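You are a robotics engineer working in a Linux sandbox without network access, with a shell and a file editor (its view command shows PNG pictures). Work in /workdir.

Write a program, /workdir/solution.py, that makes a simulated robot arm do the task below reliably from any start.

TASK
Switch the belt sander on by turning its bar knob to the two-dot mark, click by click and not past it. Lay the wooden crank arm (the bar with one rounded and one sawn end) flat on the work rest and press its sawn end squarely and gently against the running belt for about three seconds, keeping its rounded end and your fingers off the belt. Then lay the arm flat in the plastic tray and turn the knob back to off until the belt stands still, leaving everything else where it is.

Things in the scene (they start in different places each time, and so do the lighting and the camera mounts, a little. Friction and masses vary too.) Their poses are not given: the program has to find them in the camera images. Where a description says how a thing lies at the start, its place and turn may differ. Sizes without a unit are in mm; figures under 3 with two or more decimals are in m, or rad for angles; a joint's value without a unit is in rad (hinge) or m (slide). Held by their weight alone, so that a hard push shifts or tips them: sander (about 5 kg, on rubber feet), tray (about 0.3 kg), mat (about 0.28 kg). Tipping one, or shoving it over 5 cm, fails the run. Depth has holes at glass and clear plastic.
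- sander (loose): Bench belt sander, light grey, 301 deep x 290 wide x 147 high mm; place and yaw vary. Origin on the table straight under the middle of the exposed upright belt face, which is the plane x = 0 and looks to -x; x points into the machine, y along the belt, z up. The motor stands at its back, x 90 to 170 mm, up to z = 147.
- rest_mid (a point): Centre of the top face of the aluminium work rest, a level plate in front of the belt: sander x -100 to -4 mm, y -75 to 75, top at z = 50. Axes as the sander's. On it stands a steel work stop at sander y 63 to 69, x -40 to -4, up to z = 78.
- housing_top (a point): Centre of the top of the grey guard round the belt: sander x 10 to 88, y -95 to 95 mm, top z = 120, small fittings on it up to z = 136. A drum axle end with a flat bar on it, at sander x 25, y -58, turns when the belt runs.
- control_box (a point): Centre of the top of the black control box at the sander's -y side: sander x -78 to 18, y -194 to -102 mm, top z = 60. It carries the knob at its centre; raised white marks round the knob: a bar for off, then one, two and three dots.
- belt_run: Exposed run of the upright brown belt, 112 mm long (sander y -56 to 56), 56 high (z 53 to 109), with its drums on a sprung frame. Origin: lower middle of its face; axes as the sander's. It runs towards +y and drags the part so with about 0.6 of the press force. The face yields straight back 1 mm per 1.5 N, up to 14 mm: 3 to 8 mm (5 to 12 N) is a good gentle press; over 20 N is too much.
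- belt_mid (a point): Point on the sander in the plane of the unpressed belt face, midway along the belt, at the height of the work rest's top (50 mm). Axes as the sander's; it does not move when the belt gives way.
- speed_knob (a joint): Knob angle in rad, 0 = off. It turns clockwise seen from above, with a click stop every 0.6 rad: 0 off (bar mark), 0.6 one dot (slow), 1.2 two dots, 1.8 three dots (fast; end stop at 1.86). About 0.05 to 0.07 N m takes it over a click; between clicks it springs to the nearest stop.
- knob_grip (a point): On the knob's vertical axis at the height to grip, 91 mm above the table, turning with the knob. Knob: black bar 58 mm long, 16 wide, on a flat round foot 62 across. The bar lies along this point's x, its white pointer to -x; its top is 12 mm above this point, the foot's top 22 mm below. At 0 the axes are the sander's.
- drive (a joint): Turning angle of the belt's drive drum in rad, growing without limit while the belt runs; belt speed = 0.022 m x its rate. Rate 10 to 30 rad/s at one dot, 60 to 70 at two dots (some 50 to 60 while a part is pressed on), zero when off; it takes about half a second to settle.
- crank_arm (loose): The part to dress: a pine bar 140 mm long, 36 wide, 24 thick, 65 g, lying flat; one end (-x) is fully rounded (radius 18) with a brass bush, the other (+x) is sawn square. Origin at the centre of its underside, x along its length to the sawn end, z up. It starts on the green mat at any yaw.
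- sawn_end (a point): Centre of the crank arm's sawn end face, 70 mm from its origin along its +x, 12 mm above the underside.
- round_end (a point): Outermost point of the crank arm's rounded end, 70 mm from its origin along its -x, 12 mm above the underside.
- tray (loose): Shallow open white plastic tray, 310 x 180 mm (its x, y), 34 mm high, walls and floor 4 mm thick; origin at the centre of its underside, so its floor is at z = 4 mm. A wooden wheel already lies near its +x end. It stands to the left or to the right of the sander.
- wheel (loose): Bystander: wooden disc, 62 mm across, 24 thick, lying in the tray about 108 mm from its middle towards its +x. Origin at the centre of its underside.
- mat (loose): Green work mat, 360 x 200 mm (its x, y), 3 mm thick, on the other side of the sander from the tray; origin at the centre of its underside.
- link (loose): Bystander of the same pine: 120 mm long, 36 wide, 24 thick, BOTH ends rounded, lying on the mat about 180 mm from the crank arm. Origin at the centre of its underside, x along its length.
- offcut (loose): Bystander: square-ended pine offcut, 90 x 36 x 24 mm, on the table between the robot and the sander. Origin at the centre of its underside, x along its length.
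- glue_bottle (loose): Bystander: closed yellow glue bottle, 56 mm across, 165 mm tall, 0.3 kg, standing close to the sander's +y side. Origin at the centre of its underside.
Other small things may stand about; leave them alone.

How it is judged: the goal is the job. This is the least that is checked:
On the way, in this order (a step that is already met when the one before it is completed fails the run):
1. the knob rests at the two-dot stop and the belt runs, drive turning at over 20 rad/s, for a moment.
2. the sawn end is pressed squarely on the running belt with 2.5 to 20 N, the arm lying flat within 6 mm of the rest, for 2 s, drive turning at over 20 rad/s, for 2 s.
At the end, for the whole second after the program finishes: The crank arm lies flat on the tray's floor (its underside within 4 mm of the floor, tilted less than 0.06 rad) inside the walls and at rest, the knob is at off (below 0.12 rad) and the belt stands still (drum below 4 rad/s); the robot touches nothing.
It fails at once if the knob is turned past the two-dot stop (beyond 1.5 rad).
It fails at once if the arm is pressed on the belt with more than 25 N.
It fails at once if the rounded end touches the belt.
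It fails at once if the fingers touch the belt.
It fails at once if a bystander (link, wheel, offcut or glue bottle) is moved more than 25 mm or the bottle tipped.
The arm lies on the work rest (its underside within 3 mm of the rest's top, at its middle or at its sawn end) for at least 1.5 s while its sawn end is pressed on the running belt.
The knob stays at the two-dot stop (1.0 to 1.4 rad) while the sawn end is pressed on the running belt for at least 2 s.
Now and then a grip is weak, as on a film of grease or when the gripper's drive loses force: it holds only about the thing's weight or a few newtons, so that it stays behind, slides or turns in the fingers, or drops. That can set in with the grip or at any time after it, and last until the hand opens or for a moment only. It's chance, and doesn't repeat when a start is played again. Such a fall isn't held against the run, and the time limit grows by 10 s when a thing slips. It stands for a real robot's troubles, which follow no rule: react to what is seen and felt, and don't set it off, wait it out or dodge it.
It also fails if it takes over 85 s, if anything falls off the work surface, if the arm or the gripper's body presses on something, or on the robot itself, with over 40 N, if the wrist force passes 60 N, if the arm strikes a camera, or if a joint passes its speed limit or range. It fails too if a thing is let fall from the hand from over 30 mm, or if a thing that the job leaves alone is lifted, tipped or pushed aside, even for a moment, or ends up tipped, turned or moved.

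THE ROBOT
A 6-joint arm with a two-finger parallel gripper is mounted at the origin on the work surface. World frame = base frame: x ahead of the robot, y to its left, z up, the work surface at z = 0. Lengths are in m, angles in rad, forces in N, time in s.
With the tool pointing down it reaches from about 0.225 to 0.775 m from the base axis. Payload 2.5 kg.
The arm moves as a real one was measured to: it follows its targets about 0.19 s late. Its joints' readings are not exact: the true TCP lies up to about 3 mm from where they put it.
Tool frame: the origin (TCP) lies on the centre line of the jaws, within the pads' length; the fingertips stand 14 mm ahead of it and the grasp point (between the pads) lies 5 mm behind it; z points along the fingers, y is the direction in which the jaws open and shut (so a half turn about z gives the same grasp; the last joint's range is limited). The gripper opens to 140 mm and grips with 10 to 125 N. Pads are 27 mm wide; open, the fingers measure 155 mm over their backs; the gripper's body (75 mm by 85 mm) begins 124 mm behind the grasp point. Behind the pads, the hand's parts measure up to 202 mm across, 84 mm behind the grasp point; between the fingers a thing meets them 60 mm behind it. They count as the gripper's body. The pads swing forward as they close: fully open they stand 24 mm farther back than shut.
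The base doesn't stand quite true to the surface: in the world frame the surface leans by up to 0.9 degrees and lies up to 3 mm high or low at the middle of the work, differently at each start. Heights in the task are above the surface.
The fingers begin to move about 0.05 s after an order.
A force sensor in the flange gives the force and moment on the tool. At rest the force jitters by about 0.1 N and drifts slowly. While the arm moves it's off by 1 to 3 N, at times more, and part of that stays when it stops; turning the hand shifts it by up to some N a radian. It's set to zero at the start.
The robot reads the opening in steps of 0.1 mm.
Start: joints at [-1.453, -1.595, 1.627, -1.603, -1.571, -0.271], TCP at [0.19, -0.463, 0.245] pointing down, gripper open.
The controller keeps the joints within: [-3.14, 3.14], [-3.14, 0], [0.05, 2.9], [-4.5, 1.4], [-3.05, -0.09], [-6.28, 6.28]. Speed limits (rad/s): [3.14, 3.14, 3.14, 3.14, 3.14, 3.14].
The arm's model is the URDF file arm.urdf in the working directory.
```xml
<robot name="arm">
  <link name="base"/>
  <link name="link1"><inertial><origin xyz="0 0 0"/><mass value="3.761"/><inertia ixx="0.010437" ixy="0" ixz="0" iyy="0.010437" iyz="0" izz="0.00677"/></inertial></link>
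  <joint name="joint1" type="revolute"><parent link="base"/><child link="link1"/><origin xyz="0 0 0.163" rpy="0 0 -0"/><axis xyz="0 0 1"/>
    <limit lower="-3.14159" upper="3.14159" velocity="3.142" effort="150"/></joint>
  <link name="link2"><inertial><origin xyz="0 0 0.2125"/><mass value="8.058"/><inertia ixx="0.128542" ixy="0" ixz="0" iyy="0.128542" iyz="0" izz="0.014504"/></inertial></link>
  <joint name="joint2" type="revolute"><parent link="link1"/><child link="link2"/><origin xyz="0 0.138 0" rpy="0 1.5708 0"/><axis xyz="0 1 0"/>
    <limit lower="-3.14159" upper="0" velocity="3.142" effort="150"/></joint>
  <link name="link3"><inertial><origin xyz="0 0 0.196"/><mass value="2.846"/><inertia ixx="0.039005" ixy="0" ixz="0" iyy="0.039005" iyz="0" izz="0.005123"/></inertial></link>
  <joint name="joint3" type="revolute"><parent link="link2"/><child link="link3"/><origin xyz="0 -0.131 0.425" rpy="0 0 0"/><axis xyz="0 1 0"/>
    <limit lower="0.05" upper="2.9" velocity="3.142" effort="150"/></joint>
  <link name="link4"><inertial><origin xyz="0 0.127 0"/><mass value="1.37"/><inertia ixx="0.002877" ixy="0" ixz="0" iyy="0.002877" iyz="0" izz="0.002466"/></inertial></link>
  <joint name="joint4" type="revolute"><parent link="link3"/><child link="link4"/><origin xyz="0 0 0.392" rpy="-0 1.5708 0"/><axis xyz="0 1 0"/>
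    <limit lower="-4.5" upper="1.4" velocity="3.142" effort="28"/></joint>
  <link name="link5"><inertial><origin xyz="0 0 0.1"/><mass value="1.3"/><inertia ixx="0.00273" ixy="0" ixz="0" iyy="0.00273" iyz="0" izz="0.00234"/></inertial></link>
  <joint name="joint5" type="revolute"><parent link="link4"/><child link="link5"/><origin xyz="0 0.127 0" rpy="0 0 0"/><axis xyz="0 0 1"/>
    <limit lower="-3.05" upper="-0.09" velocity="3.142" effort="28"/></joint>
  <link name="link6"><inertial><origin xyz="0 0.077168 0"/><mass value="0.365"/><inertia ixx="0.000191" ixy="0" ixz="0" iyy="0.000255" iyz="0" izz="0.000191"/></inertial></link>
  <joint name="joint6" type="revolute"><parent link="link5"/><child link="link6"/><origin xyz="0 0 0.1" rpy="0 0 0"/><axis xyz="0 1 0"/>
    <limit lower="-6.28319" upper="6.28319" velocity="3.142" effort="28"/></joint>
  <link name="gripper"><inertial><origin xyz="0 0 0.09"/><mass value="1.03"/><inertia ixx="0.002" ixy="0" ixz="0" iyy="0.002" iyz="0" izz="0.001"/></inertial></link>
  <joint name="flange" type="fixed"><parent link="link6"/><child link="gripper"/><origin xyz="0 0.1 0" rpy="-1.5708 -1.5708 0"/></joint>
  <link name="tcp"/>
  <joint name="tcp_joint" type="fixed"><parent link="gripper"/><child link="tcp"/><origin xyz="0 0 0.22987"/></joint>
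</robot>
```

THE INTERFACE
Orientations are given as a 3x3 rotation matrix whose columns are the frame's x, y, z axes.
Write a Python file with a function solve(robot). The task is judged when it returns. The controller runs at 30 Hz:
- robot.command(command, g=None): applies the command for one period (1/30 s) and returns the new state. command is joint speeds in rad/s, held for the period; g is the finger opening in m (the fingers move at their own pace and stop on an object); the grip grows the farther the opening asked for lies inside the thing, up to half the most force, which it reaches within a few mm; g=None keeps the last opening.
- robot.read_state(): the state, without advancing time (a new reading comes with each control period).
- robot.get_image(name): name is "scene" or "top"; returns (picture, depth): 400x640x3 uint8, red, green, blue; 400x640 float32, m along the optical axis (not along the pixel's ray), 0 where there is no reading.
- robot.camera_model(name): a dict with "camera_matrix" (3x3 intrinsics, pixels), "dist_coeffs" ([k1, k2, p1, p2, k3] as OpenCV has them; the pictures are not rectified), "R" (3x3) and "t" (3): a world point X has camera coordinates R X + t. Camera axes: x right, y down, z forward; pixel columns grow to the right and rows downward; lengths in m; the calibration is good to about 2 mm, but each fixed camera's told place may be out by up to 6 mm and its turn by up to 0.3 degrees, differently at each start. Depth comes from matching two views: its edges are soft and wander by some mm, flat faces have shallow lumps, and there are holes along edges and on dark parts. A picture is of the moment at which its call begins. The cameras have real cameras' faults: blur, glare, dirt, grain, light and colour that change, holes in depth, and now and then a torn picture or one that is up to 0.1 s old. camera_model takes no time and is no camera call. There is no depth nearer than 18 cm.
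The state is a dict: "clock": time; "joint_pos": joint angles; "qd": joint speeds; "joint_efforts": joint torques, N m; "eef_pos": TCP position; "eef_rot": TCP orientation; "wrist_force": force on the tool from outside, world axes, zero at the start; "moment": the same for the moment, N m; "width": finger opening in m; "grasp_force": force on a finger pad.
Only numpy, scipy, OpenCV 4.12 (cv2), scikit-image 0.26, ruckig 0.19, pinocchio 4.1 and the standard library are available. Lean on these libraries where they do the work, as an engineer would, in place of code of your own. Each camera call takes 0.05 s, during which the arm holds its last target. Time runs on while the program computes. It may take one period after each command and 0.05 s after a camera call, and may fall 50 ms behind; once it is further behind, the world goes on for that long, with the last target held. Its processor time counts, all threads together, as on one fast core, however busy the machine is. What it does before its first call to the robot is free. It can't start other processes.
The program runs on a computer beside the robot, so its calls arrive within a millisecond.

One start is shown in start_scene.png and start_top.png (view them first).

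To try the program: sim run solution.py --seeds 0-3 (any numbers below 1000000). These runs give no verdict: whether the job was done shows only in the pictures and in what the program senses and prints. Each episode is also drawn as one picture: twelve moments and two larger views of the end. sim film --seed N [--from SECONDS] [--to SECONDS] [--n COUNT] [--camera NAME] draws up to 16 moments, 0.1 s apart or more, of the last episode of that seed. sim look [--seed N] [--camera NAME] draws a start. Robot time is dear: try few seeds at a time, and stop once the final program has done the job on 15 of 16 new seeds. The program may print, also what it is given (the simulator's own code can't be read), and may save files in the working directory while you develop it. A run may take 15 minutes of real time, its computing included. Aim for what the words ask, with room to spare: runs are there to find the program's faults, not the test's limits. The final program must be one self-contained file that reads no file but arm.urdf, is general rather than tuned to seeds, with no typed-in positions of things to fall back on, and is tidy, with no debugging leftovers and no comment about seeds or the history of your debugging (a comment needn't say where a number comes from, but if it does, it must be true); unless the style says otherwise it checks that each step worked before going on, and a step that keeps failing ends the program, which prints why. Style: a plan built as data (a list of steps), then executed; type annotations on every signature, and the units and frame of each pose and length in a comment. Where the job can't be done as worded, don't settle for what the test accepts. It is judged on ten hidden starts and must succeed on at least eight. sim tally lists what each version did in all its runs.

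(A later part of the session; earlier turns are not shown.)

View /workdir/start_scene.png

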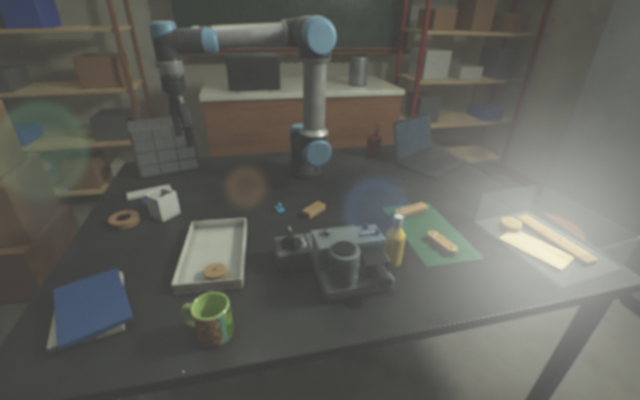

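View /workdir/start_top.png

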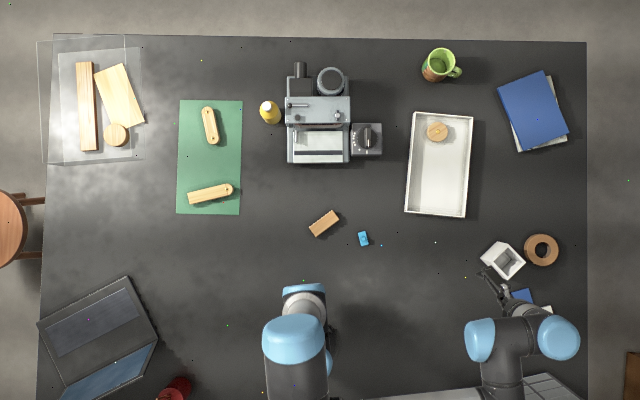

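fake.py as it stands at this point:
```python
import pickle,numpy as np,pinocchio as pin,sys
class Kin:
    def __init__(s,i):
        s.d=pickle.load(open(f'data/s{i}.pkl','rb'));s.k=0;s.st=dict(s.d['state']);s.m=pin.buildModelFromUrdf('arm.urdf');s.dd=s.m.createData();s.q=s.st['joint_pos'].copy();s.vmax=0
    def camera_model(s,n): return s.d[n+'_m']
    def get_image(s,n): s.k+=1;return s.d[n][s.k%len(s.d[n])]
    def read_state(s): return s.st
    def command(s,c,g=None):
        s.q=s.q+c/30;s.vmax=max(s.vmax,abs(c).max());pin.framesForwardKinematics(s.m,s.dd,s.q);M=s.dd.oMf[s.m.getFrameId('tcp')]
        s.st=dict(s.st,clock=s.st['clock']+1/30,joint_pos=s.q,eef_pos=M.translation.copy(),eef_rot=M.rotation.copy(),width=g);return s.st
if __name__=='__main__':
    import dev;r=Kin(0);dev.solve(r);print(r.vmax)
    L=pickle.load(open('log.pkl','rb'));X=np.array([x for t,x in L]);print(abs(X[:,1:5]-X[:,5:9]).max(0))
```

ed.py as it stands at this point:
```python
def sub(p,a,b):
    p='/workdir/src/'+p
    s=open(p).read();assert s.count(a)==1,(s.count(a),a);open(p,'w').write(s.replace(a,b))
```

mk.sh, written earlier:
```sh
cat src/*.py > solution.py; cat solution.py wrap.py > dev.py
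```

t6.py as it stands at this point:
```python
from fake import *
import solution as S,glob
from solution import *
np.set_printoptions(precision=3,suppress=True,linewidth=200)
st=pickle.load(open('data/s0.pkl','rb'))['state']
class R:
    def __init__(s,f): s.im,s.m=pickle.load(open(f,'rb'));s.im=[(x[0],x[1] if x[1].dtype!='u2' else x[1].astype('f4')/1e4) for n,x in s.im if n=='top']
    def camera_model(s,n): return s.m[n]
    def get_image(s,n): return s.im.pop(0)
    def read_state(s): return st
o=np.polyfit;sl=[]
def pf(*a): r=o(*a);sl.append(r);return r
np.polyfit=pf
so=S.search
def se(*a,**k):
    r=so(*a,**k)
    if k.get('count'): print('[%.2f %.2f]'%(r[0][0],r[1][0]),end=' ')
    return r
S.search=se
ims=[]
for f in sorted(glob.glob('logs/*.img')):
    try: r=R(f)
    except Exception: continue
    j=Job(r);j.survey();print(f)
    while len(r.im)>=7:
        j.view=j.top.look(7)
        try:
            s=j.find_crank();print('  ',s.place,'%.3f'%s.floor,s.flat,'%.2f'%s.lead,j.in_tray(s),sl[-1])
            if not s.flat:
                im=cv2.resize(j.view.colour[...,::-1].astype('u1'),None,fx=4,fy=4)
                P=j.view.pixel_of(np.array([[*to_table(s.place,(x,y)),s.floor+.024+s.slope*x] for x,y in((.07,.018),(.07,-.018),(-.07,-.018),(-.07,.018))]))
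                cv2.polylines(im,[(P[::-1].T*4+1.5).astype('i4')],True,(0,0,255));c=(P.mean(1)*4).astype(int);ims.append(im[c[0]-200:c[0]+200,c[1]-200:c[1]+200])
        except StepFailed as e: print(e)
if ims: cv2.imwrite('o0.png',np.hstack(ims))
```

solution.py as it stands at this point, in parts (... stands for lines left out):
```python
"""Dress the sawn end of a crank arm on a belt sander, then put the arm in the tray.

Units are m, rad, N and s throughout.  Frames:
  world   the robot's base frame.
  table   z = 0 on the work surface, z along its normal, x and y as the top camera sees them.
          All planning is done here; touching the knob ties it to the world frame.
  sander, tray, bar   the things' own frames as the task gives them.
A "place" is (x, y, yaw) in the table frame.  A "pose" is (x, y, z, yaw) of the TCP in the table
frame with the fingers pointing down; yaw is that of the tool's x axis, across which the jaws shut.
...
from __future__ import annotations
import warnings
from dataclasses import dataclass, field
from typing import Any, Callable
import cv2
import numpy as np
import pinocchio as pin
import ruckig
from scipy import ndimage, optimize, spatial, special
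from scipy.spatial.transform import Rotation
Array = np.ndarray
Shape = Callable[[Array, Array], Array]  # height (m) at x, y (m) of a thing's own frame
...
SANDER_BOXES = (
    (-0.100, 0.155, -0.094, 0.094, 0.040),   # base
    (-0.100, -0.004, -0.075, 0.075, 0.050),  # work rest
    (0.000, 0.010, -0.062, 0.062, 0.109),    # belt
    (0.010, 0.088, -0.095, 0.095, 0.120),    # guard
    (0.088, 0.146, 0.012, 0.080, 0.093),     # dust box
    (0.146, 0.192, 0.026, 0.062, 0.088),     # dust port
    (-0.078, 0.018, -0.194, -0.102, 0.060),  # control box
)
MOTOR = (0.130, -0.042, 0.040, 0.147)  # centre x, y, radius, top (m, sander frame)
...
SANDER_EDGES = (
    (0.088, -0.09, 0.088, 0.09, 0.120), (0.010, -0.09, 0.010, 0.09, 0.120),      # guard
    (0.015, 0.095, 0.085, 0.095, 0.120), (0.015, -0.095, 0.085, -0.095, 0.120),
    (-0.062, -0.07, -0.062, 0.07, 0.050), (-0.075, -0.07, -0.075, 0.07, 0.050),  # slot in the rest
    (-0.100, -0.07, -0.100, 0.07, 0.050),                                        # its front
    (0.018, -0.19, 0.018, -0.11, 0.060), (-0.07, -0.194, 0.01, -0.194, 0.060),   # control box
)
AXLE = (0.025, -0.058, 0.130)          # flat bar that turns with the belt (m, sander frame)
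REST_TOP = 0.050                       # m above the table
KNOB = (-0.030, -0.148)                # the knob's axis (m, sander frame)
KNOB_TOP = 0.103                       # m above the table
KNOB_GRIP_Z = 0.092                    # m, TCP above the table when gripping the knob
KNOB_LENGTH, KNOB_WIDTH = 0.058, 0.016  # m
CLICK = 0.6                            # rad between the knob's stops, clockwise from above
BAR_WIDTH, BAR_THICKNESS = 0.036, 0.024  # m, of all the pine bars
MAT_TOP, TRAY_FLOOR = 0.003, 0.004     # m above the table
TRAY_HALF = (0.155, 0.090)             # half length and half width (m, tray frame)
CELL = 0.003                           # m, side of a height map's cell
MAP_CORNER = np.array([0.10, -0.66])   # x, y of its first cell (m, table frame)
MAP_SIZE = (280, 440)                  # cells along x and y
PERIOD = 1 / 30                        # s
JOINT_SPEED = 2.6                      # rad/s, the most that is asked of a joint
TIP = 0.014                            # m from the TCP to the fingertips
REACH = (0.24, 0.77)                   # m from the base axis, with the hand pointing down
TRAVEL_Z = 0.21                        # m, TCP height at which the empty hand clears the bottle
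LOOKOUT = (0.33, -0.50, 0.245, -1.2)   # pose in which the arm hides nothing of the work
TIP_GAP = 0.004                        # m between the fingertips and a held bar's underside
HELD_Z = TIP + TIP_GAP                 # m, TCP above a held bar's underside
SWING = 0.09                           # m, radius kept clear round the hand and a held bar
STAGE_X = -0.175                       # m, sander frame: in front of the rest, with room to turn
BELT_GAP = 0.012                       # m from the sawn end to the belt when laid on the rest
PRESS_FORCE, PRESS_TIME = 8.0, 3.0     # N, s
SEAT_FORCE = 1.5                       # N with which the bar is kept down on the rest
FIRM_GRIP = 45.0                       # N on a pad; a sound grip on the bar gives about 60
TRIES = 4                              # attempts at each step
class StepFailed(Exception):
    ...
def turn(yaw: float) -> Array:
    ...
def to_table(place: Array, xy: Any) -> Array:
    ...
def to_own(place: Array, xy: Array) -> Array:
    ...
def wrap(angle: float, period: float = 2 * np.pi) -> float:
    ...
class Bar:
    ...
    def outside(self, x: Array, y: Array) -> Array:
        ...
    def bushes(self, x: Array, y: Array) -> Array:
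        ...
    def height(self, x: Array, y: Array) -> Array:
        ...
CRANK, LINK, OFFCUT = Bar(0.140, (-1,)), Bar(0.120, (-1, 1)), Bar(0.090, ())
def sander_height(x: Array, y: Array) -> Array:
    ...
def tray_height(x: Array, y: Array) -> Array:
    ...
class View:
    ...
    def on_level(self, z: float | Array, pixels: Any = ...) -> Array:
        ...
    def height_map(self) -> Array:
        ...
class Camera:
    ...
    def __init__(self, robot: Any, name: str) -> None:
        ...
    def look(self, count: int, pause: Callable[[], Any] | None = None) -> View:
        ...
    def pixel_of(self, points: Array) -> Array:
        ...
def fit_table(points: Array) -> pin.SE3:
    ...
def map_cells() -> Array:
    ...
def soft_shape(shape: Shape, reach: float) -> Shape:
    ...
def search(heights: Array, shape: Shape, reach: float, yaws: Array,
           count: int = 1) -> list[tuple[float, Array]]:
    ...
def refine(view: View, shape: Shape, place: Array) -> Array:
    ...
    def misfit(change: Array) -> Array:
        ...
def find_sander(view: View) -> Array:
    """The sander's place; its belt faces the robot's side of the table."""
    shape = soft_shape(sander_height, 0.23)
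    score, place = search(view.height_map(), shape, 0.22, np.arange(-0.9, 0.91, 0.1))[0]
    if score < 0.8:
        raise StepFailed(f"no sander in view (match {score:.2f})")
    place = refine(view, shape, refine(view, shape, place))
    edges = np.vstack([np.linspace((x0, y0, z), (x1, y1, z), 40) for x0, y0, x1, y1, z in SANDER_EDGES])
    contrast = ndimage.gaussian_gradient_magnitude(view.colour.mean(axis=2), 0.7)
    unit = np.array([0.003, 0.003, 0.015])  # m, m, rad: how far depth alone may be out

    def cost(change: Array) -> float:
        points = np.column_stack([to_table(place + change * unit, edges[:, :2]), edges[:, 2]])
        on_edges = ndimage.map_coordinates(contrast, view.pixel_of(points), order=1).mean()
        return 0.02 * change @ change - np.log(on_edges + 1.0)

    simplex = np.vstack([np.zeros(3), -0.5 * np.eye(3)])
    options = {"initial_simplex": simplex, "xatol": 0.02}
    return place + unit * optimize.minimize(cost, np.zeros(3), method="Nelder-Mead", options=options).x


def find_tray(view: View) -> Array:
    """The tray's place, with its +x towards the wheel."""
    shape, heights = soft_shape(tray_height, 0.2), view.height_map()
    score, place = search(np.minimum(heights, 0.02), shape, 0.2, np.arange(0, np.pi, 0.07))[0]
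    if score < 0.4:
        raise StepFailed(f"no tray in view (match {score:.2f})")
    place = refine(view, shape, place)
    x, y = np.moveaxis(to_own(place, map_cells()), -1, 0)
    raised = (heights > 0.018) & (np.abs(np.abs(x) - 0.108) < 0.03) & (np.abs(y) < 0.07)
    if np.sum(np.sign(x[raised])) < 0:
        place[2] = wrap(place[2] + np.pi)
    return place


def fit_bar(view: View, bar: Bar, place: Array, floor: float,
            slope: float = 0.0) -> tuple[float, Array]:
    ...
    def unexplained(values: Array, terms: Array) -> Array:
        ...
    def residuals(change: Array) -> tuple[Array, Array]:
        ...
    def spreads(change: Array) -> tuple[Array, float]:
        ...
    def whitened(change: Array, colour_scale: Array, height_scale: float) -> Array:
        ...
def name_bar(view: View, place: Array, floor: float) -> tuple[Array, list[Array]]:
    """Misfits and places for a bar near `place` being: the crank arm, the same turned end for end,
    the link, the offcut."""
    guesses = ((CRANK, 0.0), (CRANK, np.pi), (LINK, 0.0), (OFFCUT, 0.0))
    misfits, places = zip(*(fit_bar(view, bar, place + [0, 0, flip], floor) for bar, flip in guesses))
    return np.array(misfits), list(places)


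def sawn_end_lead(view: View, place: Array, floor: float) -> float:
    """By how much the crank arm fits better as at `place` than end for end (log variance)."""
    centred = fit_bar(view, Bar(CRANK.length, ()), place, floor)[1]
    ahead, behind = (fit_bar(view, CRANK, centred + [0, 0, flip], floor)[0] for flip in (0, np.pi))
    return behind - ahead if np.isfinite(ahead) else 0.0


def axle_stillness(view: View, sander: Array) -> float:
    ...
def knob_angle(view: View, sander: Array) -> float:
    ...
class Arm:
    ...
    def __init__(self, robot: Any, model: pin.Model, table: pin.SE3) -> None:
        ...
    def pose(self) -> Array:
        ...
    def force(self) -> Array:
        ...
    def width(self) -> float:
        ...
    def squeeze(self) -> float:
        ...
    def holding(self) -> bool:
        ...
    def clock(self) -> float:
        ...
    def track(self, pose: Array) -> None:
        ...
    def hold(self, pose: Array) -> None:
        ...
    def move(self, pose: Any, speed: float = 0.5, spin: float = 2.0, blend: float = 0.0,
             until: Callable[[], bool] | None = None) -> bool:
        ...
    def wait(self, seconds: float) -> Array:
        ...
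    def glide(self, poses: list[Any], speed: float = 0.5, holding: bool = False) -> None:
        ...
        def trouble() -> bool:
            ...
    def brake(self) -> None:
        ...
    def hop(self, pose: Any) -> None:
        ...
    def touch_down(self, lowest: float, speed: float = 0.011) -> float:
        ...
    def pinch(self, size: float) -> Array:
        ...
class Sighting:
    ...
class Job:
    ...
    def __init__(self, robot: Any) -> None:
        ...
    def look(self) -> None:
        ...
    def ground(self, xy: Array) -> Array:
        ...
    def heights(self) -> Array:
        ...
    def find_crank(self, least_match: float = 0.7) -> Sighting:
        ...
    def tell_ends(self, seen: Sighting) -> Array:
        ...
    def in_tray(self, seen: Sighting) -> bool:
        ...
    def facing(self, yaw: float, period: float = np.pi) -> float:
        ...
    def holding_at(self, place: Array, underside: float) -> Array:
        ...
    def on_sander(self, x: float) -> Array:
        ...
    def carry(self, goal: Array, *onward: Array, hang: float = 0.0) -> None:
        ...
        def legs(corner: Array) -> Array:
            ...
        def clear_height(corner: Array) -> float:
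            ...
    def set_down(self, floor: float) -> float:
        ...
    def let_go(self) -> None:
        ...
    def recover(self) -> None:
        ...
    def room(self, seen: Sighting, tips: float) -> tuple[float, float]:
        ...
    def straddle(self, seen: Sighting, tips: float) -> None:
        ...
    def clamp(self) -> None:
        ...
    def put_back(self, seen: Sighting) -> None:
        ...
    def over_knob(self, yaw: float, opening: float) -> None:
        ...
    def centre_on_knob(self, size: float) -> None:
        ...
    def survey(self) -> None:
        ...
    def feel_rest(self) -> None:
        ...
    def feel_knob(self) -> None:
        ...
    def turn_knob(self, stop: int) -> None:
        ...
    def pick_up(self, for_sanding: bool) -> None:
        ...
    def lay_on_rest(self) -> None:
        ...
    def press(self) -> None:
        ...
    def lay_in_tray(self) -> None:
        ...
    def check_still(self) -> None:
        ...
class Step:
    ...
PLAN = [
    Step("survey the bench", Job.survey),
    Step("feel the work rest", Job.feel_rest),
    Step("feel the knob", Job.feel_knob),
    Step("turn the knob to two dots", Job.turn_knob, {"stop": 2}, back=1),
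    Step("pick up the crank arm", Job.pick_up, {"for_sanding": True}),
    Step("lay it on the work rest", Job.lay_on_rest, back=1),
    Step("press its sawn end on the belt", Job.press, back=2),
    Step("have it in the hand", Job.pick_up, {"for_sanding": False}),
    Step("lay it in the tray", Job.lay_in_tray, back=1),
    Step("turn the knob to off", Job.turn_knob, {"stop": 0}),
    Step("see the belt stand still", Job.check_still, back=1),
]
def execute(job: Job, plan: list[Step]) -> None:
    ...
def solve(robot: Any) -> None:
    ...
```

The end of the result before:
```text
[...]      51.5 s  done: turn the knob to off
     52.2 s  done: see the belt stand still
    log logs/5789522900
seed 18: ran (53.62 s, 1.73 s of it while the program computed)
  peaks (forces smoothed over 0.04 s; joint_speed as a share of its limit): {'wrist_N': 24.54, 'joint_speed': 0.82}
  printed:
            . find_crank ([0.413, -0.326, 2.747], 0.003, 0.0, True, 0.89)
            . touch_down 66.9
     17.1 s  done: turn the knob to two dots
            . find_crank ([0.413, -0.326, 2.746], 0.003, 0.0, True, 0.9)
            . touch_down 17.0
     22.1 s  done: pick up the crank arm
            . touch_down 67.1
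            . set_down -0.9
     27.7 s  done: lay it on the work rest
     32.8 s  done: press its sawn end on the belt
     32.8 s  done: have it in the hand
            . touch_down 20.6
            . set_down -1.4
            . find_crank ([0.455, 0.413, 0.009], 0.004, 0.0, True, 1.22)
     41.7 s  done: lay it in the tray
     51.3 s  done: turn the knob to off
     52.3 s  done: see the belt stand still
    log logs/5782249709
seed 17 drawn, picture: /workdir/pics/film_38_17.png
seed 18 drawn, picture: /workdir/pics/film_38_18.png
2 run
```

```bash
cd /workdir; cat > t7.py <<'E'
from fake import *
import solution as S,glob
from solution import *
np.set_printoptions(precision=3,suppress=True,linewidth=200)
for i in range(12):
    j=Job(Kin(i));j.survey();true=j.crank
    j=Job(Kin(i));j.view.colour[:]=255
    j.sander,j.tray=find_sander(j.view),find_tray(j.view);j.bench=ndimage.gaussian_filter(j.ground(map_cells()),1.3)
    s=j.find_crank(.8);sl=sawn_end_lead(j.side.look(3),s.place,s.floor)
    try: p=j.tell_ends(s);print(i,'%.2f %.2f'%(s.lead,sl),(p-true)[:2],'%.2f'%wrap(p[2]-true[2]),j.room(s,.007))
    except StepFailed as e: print(i,s.lead,sl,e)
exec(open('t6.py').read().split('o=np.polyfit')[0])
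for f in sorted(glob.glob('logs/*.img')):
    try: r=R(f)
    except Exception: continue
    j=Job(r);j.survey();a=j.view
    while len(r.im)>=7: b=j.top.look(7)
    m=a.on_level(0.003);g=lambda v:np.float32(v.colour[...,1]-v.colour[...,0])
    c=j.view.pixel_of(np.array([[*j.crank_start[:2],0]]))[:,0].astype(int)
    print(f,(find_sander(b)-j.sander)*1e3,(find_tray(b)-j.tray)*1e3)
E
OMP_NUM_THREADS=1 python3 t7.py
```

```bash
cd /workdir; sed -n '/the job$/,$p' solution.py; awk 'length>100' solution.py
```

```text
0 0.04 0.26 [-0.001 -0.001] 0.03 (0.0, 0.062)
1 0.05 0.04 [-0.001  0.001] -0.00 (0.0, 0.062)
2 0.03 0.18 [-0.001 -0.001] 0.00 (0.0, 0.062)
3 0.01 0.29 [ 0. -0.] 0.02 (0.0, 0.062)
4 0.10 -0.06 [0. 0.] 0.05 (0.0, 0.062)
5 0.10 0.03 [-0.001 -0.001] -0.01 (0.0, 0.062)
6 0.08 0.16 [ 0.001 -0.003] 0.07 (0.0, 0.062)
7 0.05 0.19 [ 0. -0.] -0.01 (0.0, 0.062)
8 0.07 0.11 [-0.001 -0.   ] 0.00 (0.0, 0.062)
9 0.04 0.21 [ 0.001 -0.002] 0.00 (0.0, 0.062)
10 0.09 0.17 [0.001 0.001] -0.02 (0.0, 0.062)
11 0.08 0.08 [-0.     0.002] -0.03 (0.0, 0.062)
logs/3808291730.img [ 0.001 -0.003  0.211] [-0.498 -0.045  5.97 ]
Traceback (most recent call last):
  File "/workdir/t7.py", line 20, in <module>
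    print(f,(find_sander(b)-j.sander)*1e3,(find_tray(b)-j.tray)*1e3)
                                           ~~~~~~~~~^^^
  File "/workdir/solution.py", line 311, in find_tray
    raise StepFailed(f"no tray in view (match {score:.2f})")
solution.StepFailed: no tray in view (match 0.33)
```

```text
# ---------------------------------------------------------------- the job

@dataclass
class Sighting:
    """The crank arm as the top camera saw it."""
    place: Array
    floor: float   # m, height of its underside at its middle
    slope: float   # rise of its top per length along its x; 0 if it lies flat
    flat: bool
    lead: float    # how much better it fits this way round than end for end (log variance)


class Job:
    """The robot, what it knows of the bench, and the steps of the work."""

    def __init__(self, robot: Any) -> None:
        model = pin.buildModelFromUrdf("arm.urdf")
        self.top, self.side = Camera(robot, "top"), Camera(robot, "scene")
        self.view = self.top.look(7)  # the latest look at the bench
        # The surface is known to lie within 3 mm of z = 0 at mid-reach; the camera tells it worse.
        table = self.top.table.copy()
        table.translation[2] -= table.act(np.array([sum(REACH) / 2, 0.0, 0.0]))[2]
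        self.arm = Arm(robot, model, table)
        self.sander = self.tray = self.crank_start = np.zeros(3)  # places, set by the survey
        self.bench = np.zeros(MAP_SIZE)  # height map (m) without the robot and the crank arm
        self.crank: Array | None = None  # the place where the crank arm was last seen or laid
        self.grip = np.zeros(2)          # x (m) and yaw (rad) of the hand in the held bar's frame
        self.switched_on = False

    # Looking

    def look(self) -> None:
        """Take the hand out of the way and look at the bench."""
        self.arm.hop(LOOKOUT)
        self.arm.wait(0.1)
        self.view = self.top.look(7)

    def ground(self, xy: Array) -> Array:
        """Height (m) of the sander and the tray at points (m, table frame)."""
        return np.maximum(sander_height(*np.moveaxis(to_own(self.sander, xy), -1, 0)),
                          tray_height(*np.moveaxis(to_own(self.tray, xy), -1, 0)))

    def heights(self) -> Array:
        """Height map (m) of the latest look, with zero for the robot and for holes."""
        heights = np.nan_to_num(self.view.height_map())
        return heights * ~ndimage.binary_dilation(heights > TRAVEL_Z, iterations=3)

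    def find_crank(self, least_match: float = 0.7) -> Sighting:
        """Find the crank arm among the things that stand out from the bare bench."""
        heights, cells = self.heights(), map_cells()
        above = np.clip(heights - self.bench, -0.005, 0.03)
        for match, place in search(above, soft_shape(CRANK.height, 0.1), 0.095,
                                   np.arange(0, np.pi, 0.13), count=3):
            if match < least_match or not REACH[0] < np.linalg.norm(place[:2]) < REACH[1]:
                continue
            x, y = np.moveaxis(to_own(place, cells), -1, 0)
            core = (np.abs(x) < 0.055) & (np.abs(y) < 0.008) & (heights > 0.005)
            if core.sum() < 50:
                continue
            slope, top = np.polyfit(x[core], heights[core], 1)
            floor = max(MAT_TOP, float(np.percentile(self.ground(cells[core]), 90)))
            if abs(slope) > 0.16 or abs(top - floor - BAR_THICKNESS) > 0.008:
                floor = top - BAR_THICKNESS
                place = fit_bar(self.view, Bar(CRANK.length, ()), place, floor, slope)[1]
                return Sighting(place, floor, slope, False, 0.0)
            misfits, places = name_bar(self.view, place, floor)
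            best = int(np.argmin(misfits))
            if best < 2:
                return Sighting(places[best], floor, 0.0, True, misfits[1 - best] - misfits[best])
        raise StepFailed("the crank arm is not to be seen within reach")

    def tell_ends(self, seen: Sighting) -> Array:
        """The sighting's place with its yaw surely towards the sawn end."""
        lead = seen.lead
        if self.crank is not None and np.linalg.norm(seen.place[:2] - self.crank[:2]) < 0.04:
            agreement = np.cos(seen.place[2] - self.crank[2])
            lead += np.sign(agreement) * (abs(agreement) > 0.8)
        if abs(lead) < 0.3:
            lead += 0.5 * sawn_end_lead(self.side.look(7), seen.place, seen.floor)
        if abs(lead) < 0.02:
            raise StepFailed("the crank arm's ends cannot be told apart")
        return seen.place + [0, 0, np.pi * (lead < 0)]

    def in_tray(self, seen: Sighting) -> bool:
        """Whether the sighting is of the crank arm lying flat inside the tray's walls."""
        ends = to_table(seen.place, [(-CRANK.length / 2, 0.0), (CRANK.length / 2, 0.0)])
        inside = np.all(np.abs(to_own(self.tray, ends)) < TRAY_HALF)
        return bool(seen.flat and inside and seen.floor < 2 * TRAY_FLOOR)

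    # Moving about

    def facing(self, yaw: float, period: float = np.pi) -> float:
        """The equivalent of `yaw` (rad) that is the shortest turn of the hand away."""
        return self.arm.target[3] + wrap(yaw - self.arm.target[3], period)

    def holding_at(self, place: Array, underside: float) -> Array:
        """The pose that puts the held crank arm at `place`, its underside at that height (m)."""
        return np.r_[to_table(place, (self.grip[0], 0.0)), underside + HELD_Z,
                     self.facing(place[2] + self.grip[1], 2 * np.pi)]

    def on_sander(self, x: float) -> Array:
        """The place on the belt's centre line at x (m, sander frame), facing the belt."""
        return np.r_[to_table(self.sander, (x, 0.0)), self.sander[2]]

    def carry(self, goal: Array, *onward: Array, hang: float = 0.0) -> None:
        """Carry the crank arm to the pose `goal`, and on, by the route that can be flown lowest.
        `hang` (m) is how far an end of it reaches below its middle."""
        start, heights = self.arm.target, ndimage.median_filter(self.bench, 3)
        cells, tops = map_cells()[heights > 0.03], heights[heights > 0.03]
        far_y = max(to_own(self.sander, np.array([start[:2], goal[:2]]))[:, 1], key=abs)
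        corners = [(start[:2] + goal[:2]) / 2] + [
            to_table(self.sander, (x, share * far_y))
            for x in (STAGE_X, STAGE_X - 0.04) for share in (0.6, 1.0, 1.2)]

        def legs(corner: Array) -> Array:
            return np.linalg.norm([corner - start[:2], goal[:2] - corner], axis=1)

        def clear_height(corner: Array) -> float:
            path = np.vstack([np.linspace(start[:2], corner, 20), np.linspace(corner, goal[:2], 20)])
            near = spatial.distance.cdist(cells, path).min(axis=1) < SWING
            return max(tops[near].max(initial=0.03) + 0.02 + hang + HELD_Z, goal[2])

        corner = min((c for c in corners if np.linalg.norm(c) > REACH[0]),
                     key=lambda c: clear_height(c) + 0.1 * legs(c).sum())
        z, lengths = clear_height(corner), legs(corner) + 1e-6
        yaw = start[3] + (goal[3] - start[3]) * lengths[0] / lengths.sum()
        self.arm.glide([[*start[:2], z, start[3]], [*corner, z, yaw], [*goal[:2], z, goal[3]],
                        goal, *onward], 0.3, holding=True)

    def set_down(self, floor: float) -> float:
        """Lower the held crank arm onto the height `floor` (m); returns by how much (m) it met
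        that early.  If it hangs low or askew, the grip is eased so that it comes down flat."""
        arm = self.arm
        early = arm.touch_down(floor + TIP - 0.008) - floor - HELD_Z
        if not arm.holding:
            raise StepFailed("the crank arm slipped out")
        if early > 0.005:
            arm.opening = BAR_WIDTH - 0.0005
            still = arm.wait(0.2)[2]
            if arm.move(arm.target - [0, 0, early - 0.002, 0], 0.02,
                        until=lambda: arm.force[2] - still > 10.0):
                arm.hold(arm.pose)
        return early

    def let_go(self) -> None:
        """Open the hand clear of whatever it holds."""
        self.arm.opening = max(self.arm.width, KNOB_WIDTH) + 0.022
        self.arm.wait(0.3)

    def recover(self) -> None:
        """After a failed step: put down what is in the hand and take a new look."""
        if self.arm.holding:
            self.arm.touch_down(TIP - 0.01, 0.02)
        self.let_go()
        self.look()

    def room(self, seen: Sighting, tips: float) -> tuple[float, float]:
        """Where along the crank arm (m, bar frame), nearest its middle, the hand fits round it
        with the fingertips `tips` (m) above its underside, and with what opening (m)."""
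        hand = np.mgrid[-0.036:0.037:0.002, -0.07:0.071:0.002].reshape(2, -1).T  # m, tool frame
        along, across = np.abs(hand.T)
        for x in (0.0, -0.015, 0.015, -0.03, 0.03, -0.045, 0.045):
            under = to_table(seen.place, hand + (x, 0.0))
            others = ndimage.map_coordinates(self.bench, (under - MAP_CORNER).T / CELL, order=1)
            in_way = np.maximum(self.ground(under), others - 0.008) - seen.floor - seen.slope * x - tips
            for opening in (BAR_WIDTH + 0.026, BAR_WIDTH + 0.012):
                fingers = (along < 0.017) & (across > BAR_WIDTH / 2) & (across < opening / 2 + 0.011)
                if in_way[fingers].max() < -0.002 and in_way.max() < 0.09:
                    return x, opening
        raise StepFailed("there is no room for the fingers beside the crank arm")

    def straddle(self, seen: Sighting, tips: float) -> None:
        """Bring the jaws round the crank arm, the fingertips `tips` (m) above its underside, and
        shut them until they nearly touch it."""
        arm = self.arm
        x, arm.opening = self.room(seen, tips)
        self.grip = np.array([x, wrap(self.facing(seen.place[2]) - seen.place[2])])
        pose = self.holding_at(seen.place, seen.floor + seen.slope * x + tips - TIP_GAP)
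        arm.hop(pose + [0, 0, BAR_THICKNESS + 0.005, 0])
        arm.glide([pose], 0.08)
        arm.wait(0.1)
        while arm.opening > BAR_WIDTH + 0.005:
            arm.opening -= 0.003
            arm.wait(PERIOD)

    def clamp(self) -> None:
        """Shut the jaws firmly on the crank arm."""
        self.arm.wait(0.25)
        self.arm.opening = BAR_WIDTH - 0.012
        self.arm.wait(0.35)
        if not self.arm.holding or self.arm.width > BAR_WIDTH + 0.002:
            raise StepFailed(f"the jaws shut to {self.arm.width * 1000:.1f} mm, not on the crank arm")

    def put_back(self, seen: Sighting) -> None:
        """Take the crank arm from where it has fallen and lay it flat on the mat."""
        tips = 0.011  # m; a shallow grip keeps the fingers off what it lies on
        self.straddle(seen, tips)
        self.clamp()
        hang = abs(seen.slope) * (CRANK.length / 2 + abs(self.grip[0])) + tips - TIP_GAP
        spot = np.r_[self.crank_start[:2], self.facing(self.crank_start[2]) - self.grip[1]]
        self.carry(self.holding_at(spot, MAT_TOP + hang + 0.01), hang=hang)
        self.set_down(MAT_TOP + tips - TIP_GAP)
        self.let_go()
        self.crank = None

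    def over_knob(self, yaw: float, opening: float) -> None:
        """Bring the open jaws (m) down round the knob's bar, the hand at `yaw` (rad)."""
        knob = to_table(self.sander, KNOB)
        self.arm.opening = opening
        self.arm.hop([*knob, KNOB_TOP + TIP + 0.015, yaw])
        self.arm.glide([[*knob, KNOB_GRIP_Z, yaw]], 0.08)

    def centre_on_knob(self, size: float) -> None:
        """Feel where the knob lies between the jaws, and shift the table frame to agree."""
        arm = self.arm
        pose = arm.target.copy()
        offset = np.r_[arm.pinch(size), 0.0]
        arm.opening = arm.width + 0.002
        arm.table.translation += arm.table.rotation @ offset
        arm.hold(pose - np.r_[offset, 0.0])
        arm.move(pose, 0.05)

    # The steps

    def survey(self) -> None:
        """Find the sander, the tray and the crank arm before anything is touched."""
        self.sander, self.tray = find_sander(self.view), find_tray(self.view)
        self.bench = ndimage.gaussian_filter(self.ground(map_cells()), 1.3)
        seen = self.find_crank(least_match=0.8)
        if not seen.flat:
            raise StepFailed("the crank arm is not seen lying flat")
        self.crank = self.crank_start = self.tell_ends(seen)
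        on_crank = CRANK.outside(*np.moveaxis(to_own(self.crank, map_cells()), -1, 0)) < 0.012
        self.bench = np.where(on_crank, MAT_TOP, self.heights())

    def feel_rest(self) -> None:
        """Touch the work rest with the shut fingers to correct the table frame's height."""
        arm, spot = self.arm, self.on_sander(-BELT_GAP - CRANK.length / 2)
        arm.opening = 0.0
        arm.hop([*spot[:2], REST_TOP + TIP + 0.013, self.facing(spot[2])])
        error = arm.touch_down(REST_TOP + TIP - 0.018) - REST_TOP - TIP
        arm.table.translation += arm.table.rotation[:, 2] * error
        arm.hold(arm.target - [0, 0, error, 0])

    def feel_knob(self) -> None:
        """Feel the ends of the knob's bar to correct the table frame along it."""
        along = self.sander[2] - CLICK * round(knob_angle(self.view, self.sander) / CLICK)
        opening = KNOB_LENGTH + 0.036
        self.over_knob(self.facing(along + np.pi / 2), opening)
        self.centre_on_knob(KNOB_LENGTH)
        self.arm.opening = opening
        self.arm.wait(0.1)
        self.arm.glide([self.arm.target - [0, 0, 0, np.pi / 2]])  # clockwise, away from the guard

    def turn_knob(self, stop: int) -> None:
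        """Turn the knob click by click to `stop` (0 is off), then look whether it rests there."""
        arm = self.arm
        now = round(knob_angle(self.view, self.sander) / CLICK)
        if now != stop:
            opening = KNOB_WIDTH + 0.034
            if np.linalg.norm(arm.target[:2] - to_table(self.sander, KNOB)) > 0.001:
                self.over_knob(self.facing(self.sander[2] - now * CLICK), opening)
            arm.opening = opening
            self.centre_on_knob(KNOB_WIDTH)
            still = arm.wait(0.2)
            arm.opening = KNOB_WIDTH - 0.003
            arm.wait(0.25)
            if arm.squeeze < 1.0 or arm.width > KNOB_WIDTH + 0.003:
                raise StepFailed("the knob is not in the grip")
            self.switched_on = True
            for _ in range(abs(stop - now)):
                if arm.move(arm.target - [0, 0, 0, np.sign(stop - now) * CLICK], spin=1.0,
                            until=lambda: np.linalg.norm(arm.force - still) > 22.0):
                    arm.hold(arm.pose)
                    raise StepFailed("the knob binds")
                arm.wait(0.35)
            self.let_go()
        self.look()
        angle = knob_angle(self.view, self.sander)
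        if round(angle / CLICK) != stop:
            raise StepFailed(f"the knob stands at {angle:.2f} rad")

    def pick_up(self, for_sanding: bool) -> None:
        """Grip the crank arm across its middle, unless it is in the hand or where it belongs."""
        arm, tips = self.arm, 0.007  # m above the mat, from where the fingertips feel for it
        if arm.holding:
            return
        seen = self.find_crank()
        if not for_sanding and self.in_tray(seen):
            return
        if for_sanding and seen.flat:
            seen.place = self.tell_ends(seen)
        self.crank = seen.place if for_sanding and seen.flat else None
        # A grip near the sawn end would bring the fingers too close to the belt.
        if not seen.flat or (for_sanding and self.room(seen, tips)[0] > 0.015):
            self.put_back(seen)
            raise StepFailed("the crank arm lay awkwardly and has been put back on the mat")
        self.straddle(seen, tips)
        if arm.touch_down(seen.floor + TIP - 0.012) > seen.floor + TIP + 0.008:
            raise StepFailed("the fingers came down on something")
        arm.move(arm.target + [0, 0, TIP_GAP, 0])
        self.clamp()

    def lay_on_rest(self) -> None:
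        """Lay the held crank arm flat on the rest, its sawn end facing the belt."""
        arm, spot = self.arm, self.on_sander(-BELT_GAP - CRANK.length / 2)
        self.carry(self.holding_at(self.on_sander(STAGE_X), REST_TOP + 0.022),
                   self.holding_at(spot, REST_TOP + 0.022))
        early = self.set_down(REST_TOP)
        self.crank = spot
        if abs(early) > 0.005:
            raise StepFailed(f"the crank arm has moved in the fingers ({early * 1000:.1f} mm)")
        if not -0.0028 < early < 0.0015 or arm.squeeze < FIRM_GRIP:
            print(f"{arm.clock:5.1f} s  the grip is weak or has crept: gripping again on the rest")
            arm.opening = BAR_WIDTH + 0.005
            arm.wait(0.2)
            arm.move(self.holding_at(spot, REST_TOP - 0.0006))
            self.clamp()

    def press(self) -> None:
        """Slide the sawn end into the belt, hold the force, and draw it back."""
        arm, axes = self.arm, turn(self.sander[2])
        arm.wait(0.3)
        start, width = arm.target.copy(), arm.width
        travel, rise = 0.0, 0.0  # m from the start, towards the belt and up
        deadline = arm.clock + PRESS_TIME + 5.0
        since, drags, trouble = arm.clock, [], ""
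        while arm.clock - since < PRESS_TIME and not trouble:
            load = arm.force - arm.unloaded
            push, drag = load[:2] @ axes * (-1, 1)
            travel += np.clip(0.0018 * (PRESS_FORCE - push), -0.03, 0.014) * PERIOD
            rise = np.clip(rise + 0.0003 * (load[2] - SEAT_FORCE) * PERIOD, -0.0005, 0.0012)
            arm.track(start + np.r_[axes[:, 0] * travel, rise, 0])
            drags.append(drag)
            if push < 0.6 * PRESS_FORCE:
                since, drags = arm.clock, []
            if travel > BELT_GAP + 0.018 or arm.clock > deadline:
                trouble = "the crank arm slides in the fingers"
            elif arm.squeeze < FIRM_GRIP:
                trouble = f"the grip has gone weak ({arm.squeeze:.0f} N)"
            elif arm.width > width + 0.002:
                trouble = "the crank arm twists in the fingers"
        arm.hold(arm.target)
        arm.move(start + np.r_[axes[:, 0] * max(travel - BELT_GAP - 0.006, 0), 0, 0], 0.05)
        if trouble:
            raise StepFailed(trouble)
        if np.mean(drags) < 0.15 * PRESS_FORCE:
            raise StepFailed("the belt does not drag: it is not running")

    def lay_in_tray(self) -> None:
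        """Lay the held crank arm along the tray, clear of the wheel, and look whether it is in."""
        arm = self.arm
        if arm.holding:
            if abs(to_own(self.sander, arm.target[:2])[1]) < 0.03 and arm.target[2] > REST_TOP:
                lifted = arm.target + [0, 0, 0.022, 0]
                arm.glide([lifted, [*self.on_sander(STAGE_X)[:2], *lifted[2:]]], 0.3, holding=True)
            spot = np.r_[to_table(self.tray, (-0.04, 0.0)), self.facing(self.tray[2]) - self.grip[1]]
            self.carry(self.holding_at(spot, TRAY_FLOOR + 0.022))
            self.set_down(TRAY_FLOOR)
            self.let_go()
            self.look()
        if not self.in_tray(self.find_crank()):
            raise StepFailed("the crank arm does not lie flat in the tray")

    def check_still(self) -> None:
        """Fail unless the drum's axle stands still."""
        view = self.top.look(5, pause=lambda: self.arm.wait(PERIOD))  # out of step with the drum
        if axle_stillness(view, self.sander) < 0.85:
            raise StepFailed("the belt is still running")
        self.switched_on = False


@dataclass(frozen=True)
class Step:
    """One step of the plan; after a failure the plan resumes `back` steps earlier."""
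    name: str
    action: Callable[..., None]
    arguments: dict[str, Any] = field(default_factory=dict)
    back: int = 0


PLAN = [
    Step("survey the bench", Job.survey),
    Step("feel the work rest", Job.feel_rest),
    Step("feel the knob", Job.feel_knob),
    Step("turn the knob to two dots", Job.turn_knob, {"stop": 2}, back=1),
    Step("pick up the crank arm", Job.pick_up, {"for_sanding": True}),
    Step("lay it on the work rest", Job.lay_on_rest, back=1),
    Step("press its sawn end on the belt", Job.press, back=2),
    Step("have it in the hand", Job.pick_up, {"for_sanding": False}),
    Step("lay it in the tray", Job.lay_in_tray, back=1),
    Step("turn the knob to off", Job.turn_knob, {"stop": 0}),
    Step("see the belt stand still", Job.check_still, back=1),
]


def execute(job: Job, plan: list[Step]) -> None:
    """Run the plan; raises StepFailed once a step has failed TRIES times."""
    failures, index = [0] * len(plan), 0
    while index < len(plan):
        step = plan[index]
        try:
            step.action(job, **step.arguments)
            print(f"{job.arm.clock:5.1f} s  done: {step.name}")
            index += 1
        except StepFailed as why:
            print(f"{job.arm.clock:5.1f} s  failed: {step.name}: {why}")
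            failures[index] += 1
            job.recover()
            if failures[index] == TRIES:
                raise StepFailed(f"could not {step.name}: {why}") from why
            index -= step.back


def solve(robot: Any) -> None:
    """Do the job; if it has to be given up, say why and leave the sander switched off."""
    cv2.setNumThreads(1)
    warnings.simplefilter("ignore", RuntimeWarning)  # NaN marks the holes in the depth
    job = Job(robot)
    try:
        execute(job, PLAN)
    except StepFailed as why:
        print(f"Giving up: {why}")
        if job.switched_on:
            try:
                job.turn_knob(0)
            except StepFailed as also:
                print(f"The sander may still be running: {also}")
        found.append((float(best[i, j]), np.r_[MAP_CORNER + step * np.array([i, j]), best_yaw[i, j]]))
    edges = np.vstack([np.linspace((x0, y0, z), (x1, y1, z), 40) for x0, y0, x1, y1, z in SANDER_EDGES])
    return place + unit * optimize.minimize(cost, np.zeros(3), method="Nelder-Mead", options=options).x
    misfits, places = zip(*(fit_bar(view, bar, place + [0, 0, flip], floor) for bar, flip in guesses))
            path = np.vstack([np.linspace(start[:2], corner, 20), np.linspace(corner, goal[:2], 20)])
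            in_way = np.maximum(self.ground(under), others - 0.008) - seen.floor - seen.slope * x - tips
                fingers = (along < 0.017) & (across > BAR_WIDTH / 2) & (across < opening / 2 + 0.011)
            raise StepFailed(f"the jaws shut to {self.arm.width * 1000:.1f} mm, not on the crank arm")
            spot = np.r_[to_table(self.tray, (-0.04, 0.0)), self.facing(self.tray[2]) - self.grip[1]]
```

```bash
cd /workdir; python3 - <<'E'
from ed import sub
sub('c_vision.py','''    shape, heights = soft_shape(tray_height, 0.2), view.height_map()
    score, place = search(np.minimum(heights, 0.02), shape, 0.2, np.arange(0, np.pi, 0.07))[0]
''','''    shape, heights = soft_shape(tray_height, 0.2), np.nan_to_num(view.height_map())
    ridges = np.minimum(ndimage.white_tophat(heights, size=8), 0.015)  # thin things only: the rim
    score, place = search(ridges, shape, 0.2, np.arange(0, np.pi, 0.05))[0]
''')
sub('c_vision.py','''        found.append((float(best[i, j]), np.r_[MAP_CORNER + step * np.array([i, j]), best_yaw[i, j]]))
''','''        place = np.r_[MAP_CORNER + step * np.array([i, j]), best_yaw[i, j]]
        found.append((float(best[i, j]), place))
''')
sub('c_vision.py','''    edges = np.vstack([np.linspace((x0, y0, z), (x1, y1, z), 40) for x0, y0, x1, y1, z in SANDER_EDGES])
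''','''    edges = np.vstack([np.linspace((x0, y0, z), (x1, y1, z), 40)
                       for x0, y0, x1, y1, z in SANDER_EDGES])
''')
sub('c_vision.py','''    return place + unit * optimize.minimize(cost, np.zeros(3), method="Nelder-Mead", options=options).x
''','''    best = optimize.minimize(cost, np.zeros(3), method="Nelder-Mead", options=options)
    return place + unit * best.x
''')
sub('c_vision.py','''    """The sander's place; its belt faces the robot's side of the table."""''','''    """The sander's place, from depth and then from the edges in the colour picture.  Its belt is
    taken to face the robot to within 0.9 rad."""''')
sub('c_vision.py','''    misfits, places = zip(*(fit_bar(view, bar, place + [0, 0, flip], floor) for bar, flip in guesses))
''','''    misfits, places = zip(*(fit_bar(view, bar, place + [0, 0, flip], floor)
                            for bar, flip in guesses))
''')
sub('c_vision.py','''for a bar near `place` being: the crank arm, the same turned end for end,
    the link, the offcut."""''','''for a bar near `place`, lying at the height `floor` (m), being: the crank
    arm, the same turned end for end, the link, the offcut."""''')
sub('c_vision.py','''    """By how much the crank arm fits better as at `place` than end for end (log variance)."""''','''    """By how much (log variance) the crank arm, lying at the height `floor` (m), fits better as
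    at `place` than end for end."""''')
sub('e_job.py','''np.linspace(start[:2], corner, 20), np.linspace(corner, goal[:2], 20)])''','''np.linspace(end[:2], corner, 20) for end in (start, goal)])''')
sub('e_job.py','''            in_way = np.maximum(self.ground(under), others - 0.008) - seen.floor - seen.slope * x - tips
''','''            tops = np.maximum(self.ground(under), others - 0.008)  # m, less the depth's lumps
            in_way = tops - (seen.floor + seen.slope * x + tips)   # m above the fingertips
''')
sub('e_job.py','''                fingers = (along < 0.017) & (across > BAR_WIDTH / 2) & (across < opening / 2 + 0.011)
''','''                backs = opening / 2 + 0.011  # m from the hand's axis
                fingers = (along < 0.017) & (across > BAR_WIDTH / 2) & (across < backs)
''')
sub('e_job.py','''f"the jaws shut to {self.arm.width * 1000:.1f} mm, not on the crank arm"''','''f"the jaws missed the crank arm ({self.arm.width * 1000:.1f} mm)"''')
sub('e_job.py','''            spot = np.r_[to_table(self.tray, (-0.04, 0.0)), self.facing(self.tray[2]) - self.grip[1]]
''','''            spot = np.r_[to_table(self.tray, TRAY_SPOT), self.facing(self.tray[2]) - self.grip[1]]
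''')
sub('e_job.py','''            if abs(to_own(self.sander, arm.target[:2])[1]) < 0.03 and arm.target[2] > REST_TOP:
''','''            beside = abs(to_own(self.sander, arm.target[:2])[1])  # m from the belt's centre line
            if beside < 0.03 and arm.target[2] > REST_TOP:        # on the rest: back straight out
''')
sub('b_const.py','\nCELL =','TRAY_SPOT = (-0.040, 0.0)              # where the crank arm is laid (m, tray frame)\n\nCELL =')
sub('e_job.py',"# The surface is known to lie within 3 mm of z = 0 at mid-reach; the camera tells it worse.","# In the middle of the work the surface is within 3 mm of z = 0; the camera tells it worse.")
sub('e_job.py','''        self.switched_on = False

    # Looking''','''        self.may_run = False             # whether the belt may be running

    # Looking''')
s=open('src/e_job.py').read().replace('switched_on','may_run').replace('"have it in the hand"','"keep hold of it"');open('src/e_job.py','w').write(s)
sub('e_job.py','since, drags, trouble = arm.clock, [], ""','since, loads, trouble = arm.clock, [], ""')
sub('e_job.py','drags.append(drag)','loads.append((push, drag))')
sub('e_job.py','since, drags = arm.clock, []','since, loads = arm.clock, []')
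sub('e_job.py','''        if np.mean(drags) < 0.15 * PRESS_FORCE:
''','''        push, drag = np.mean(loads, axis=0)
        self.say(f"pressed for {PRESS_TIME:.0f} s with {push:.1f} N; the belt dragged {drag:.1f} N")
        if drag < 0.15 * PRESS_FORCE:
''')
sub('e_job.py','''print(f"{arm.clock:5.1f} s  the grip is weak or has crept: gripping again on the rest")''','''self.say("the grip is weak or has crept: gripping again on the rest")''')
sub('e_job.py','''print(f"{job.arm.clock:5.1f} s  done: {step.name}")''','''job.say(f"done: {step.name}")''')
sub('e_job.py','''print(f"{job.arm.clock:5.1f} s  failed: {step.name}: {why}")''','''job.say(f"failed: {step.name}: {why}")''')
sub('e_job.py','''    # Looking
''','''    def say(self, text: str) -> None:
        """Report progress."""
        print(f"{self.arm.clock:5.1f} s  {text}")

    # Looking
''')
sub('e_job.py','''        """Find the crank arm among the things that stand out from the bare bench."""''','''        """Find the crank arm among the things that stand out from the bare bench and correlate
        with its shape by at least `least_match`."""''')
sub('e_job.py','''        start, width = arm.target.copy(), arm.width
''','''        start, width = arm.target.copy(), arm.width  # pose, and m between the jaws
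''')
sub('e_job.py','''            load = arm.force - arm.unloaded
            push, drag = load[:2] @ axes * (-1, 1)
''','''            load = arm.force - arm.unloaded
            push, drag = load[:2] @ axes * (-1, 1)  # N, into the belt and along its run
''')
sub('e_job.py',"    # The steps\n","    # The steps; bare lengths are in m, heights above the table\n")
sub('a_head.py','Units are m, rad, N and s throughout.  Frames:','Units are m, rad, N and s throughout, bare numbers included.  Frames:')
sub('e_job.py',"    # The steps; bare lengths are in m, heights above the table\n","    # The steps\n")
E
sh mk.sh; awk 'length>100' solution.py; cat > t8.py <<'E'
exec(open('t6.py').read().split('o=np.polyfit')[0])
so=S.search
def se(*a,**k):
    r=so(*a,count=4) if a[2]==.2 else so(*a,**k)
    if a[2]==.2: print(np.array([x[0] for x in r]),end=' ')
    return r
S.search=se
for f in sorted(glob.glob('logs/*.img')):
    try: r=R(f)
    except Exception: continue
    j=Job(r);j.survey();a=j.view
    while len(r.im)>=7: b=j.top.look(7)
    def mat(v):
        xy=v.on_level(.003);k=(v.colour[...,1]>1.12*v.colour[...,0])&(v.colour[...,1]>v.colour[...,2])&(np.linalg.norm(xy-j.crank_start[:2],axis=-1)<.31)&(abs(xy[...,1]-j.crank_start[1])<.17)&(xy[...,0]<.78)
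        k=ndimage.binary_opening(k,iterations=2);l,n=ndimage.label(k)
        if not n: return np.full(2,np.nan)
        k=ndimage.binary_fill_holes(l==1+np.argmax(np.bincount(l.ravel())[1:]));return np.array(cv2.minAreaRect(xy[k].astype('f4'))[0])
    print((find_sander(b)-j.sander)*1e3,(find_tray(b)-j.tray)*1e3,(mat(b)-mat(a))*1e3)
E
OMP_NUM_THREADS=1 python3 t8.py
```

```text
[0.573 0.381 0.376 0.297] [0.569 0.386 0.369 0.296] [ 0.001 -0.003  0.211] [-0.51   0.08   5.965] [-2.165 -0.125]
[0.536 0.372 0.35  0.3  ] [0.358 0.349 0.301 0.226] 
Traceback (most recent call last):
  File "/workdir/t8.py", line 18, in <module>
    print((find_sander(b)-j.sander)*1e3,(find_tray(b)-j.tray)*1e3,(mat(b)-mat(a))*1e3)
                                         ~~~~~~~~~^^^
  File "/workdir/solution.py", line 317, in find_tray
    raise StepFailed(f"no tray in view (match {score:.2f})")
solution.StepFailed: no tray in view (match 0.36)
```

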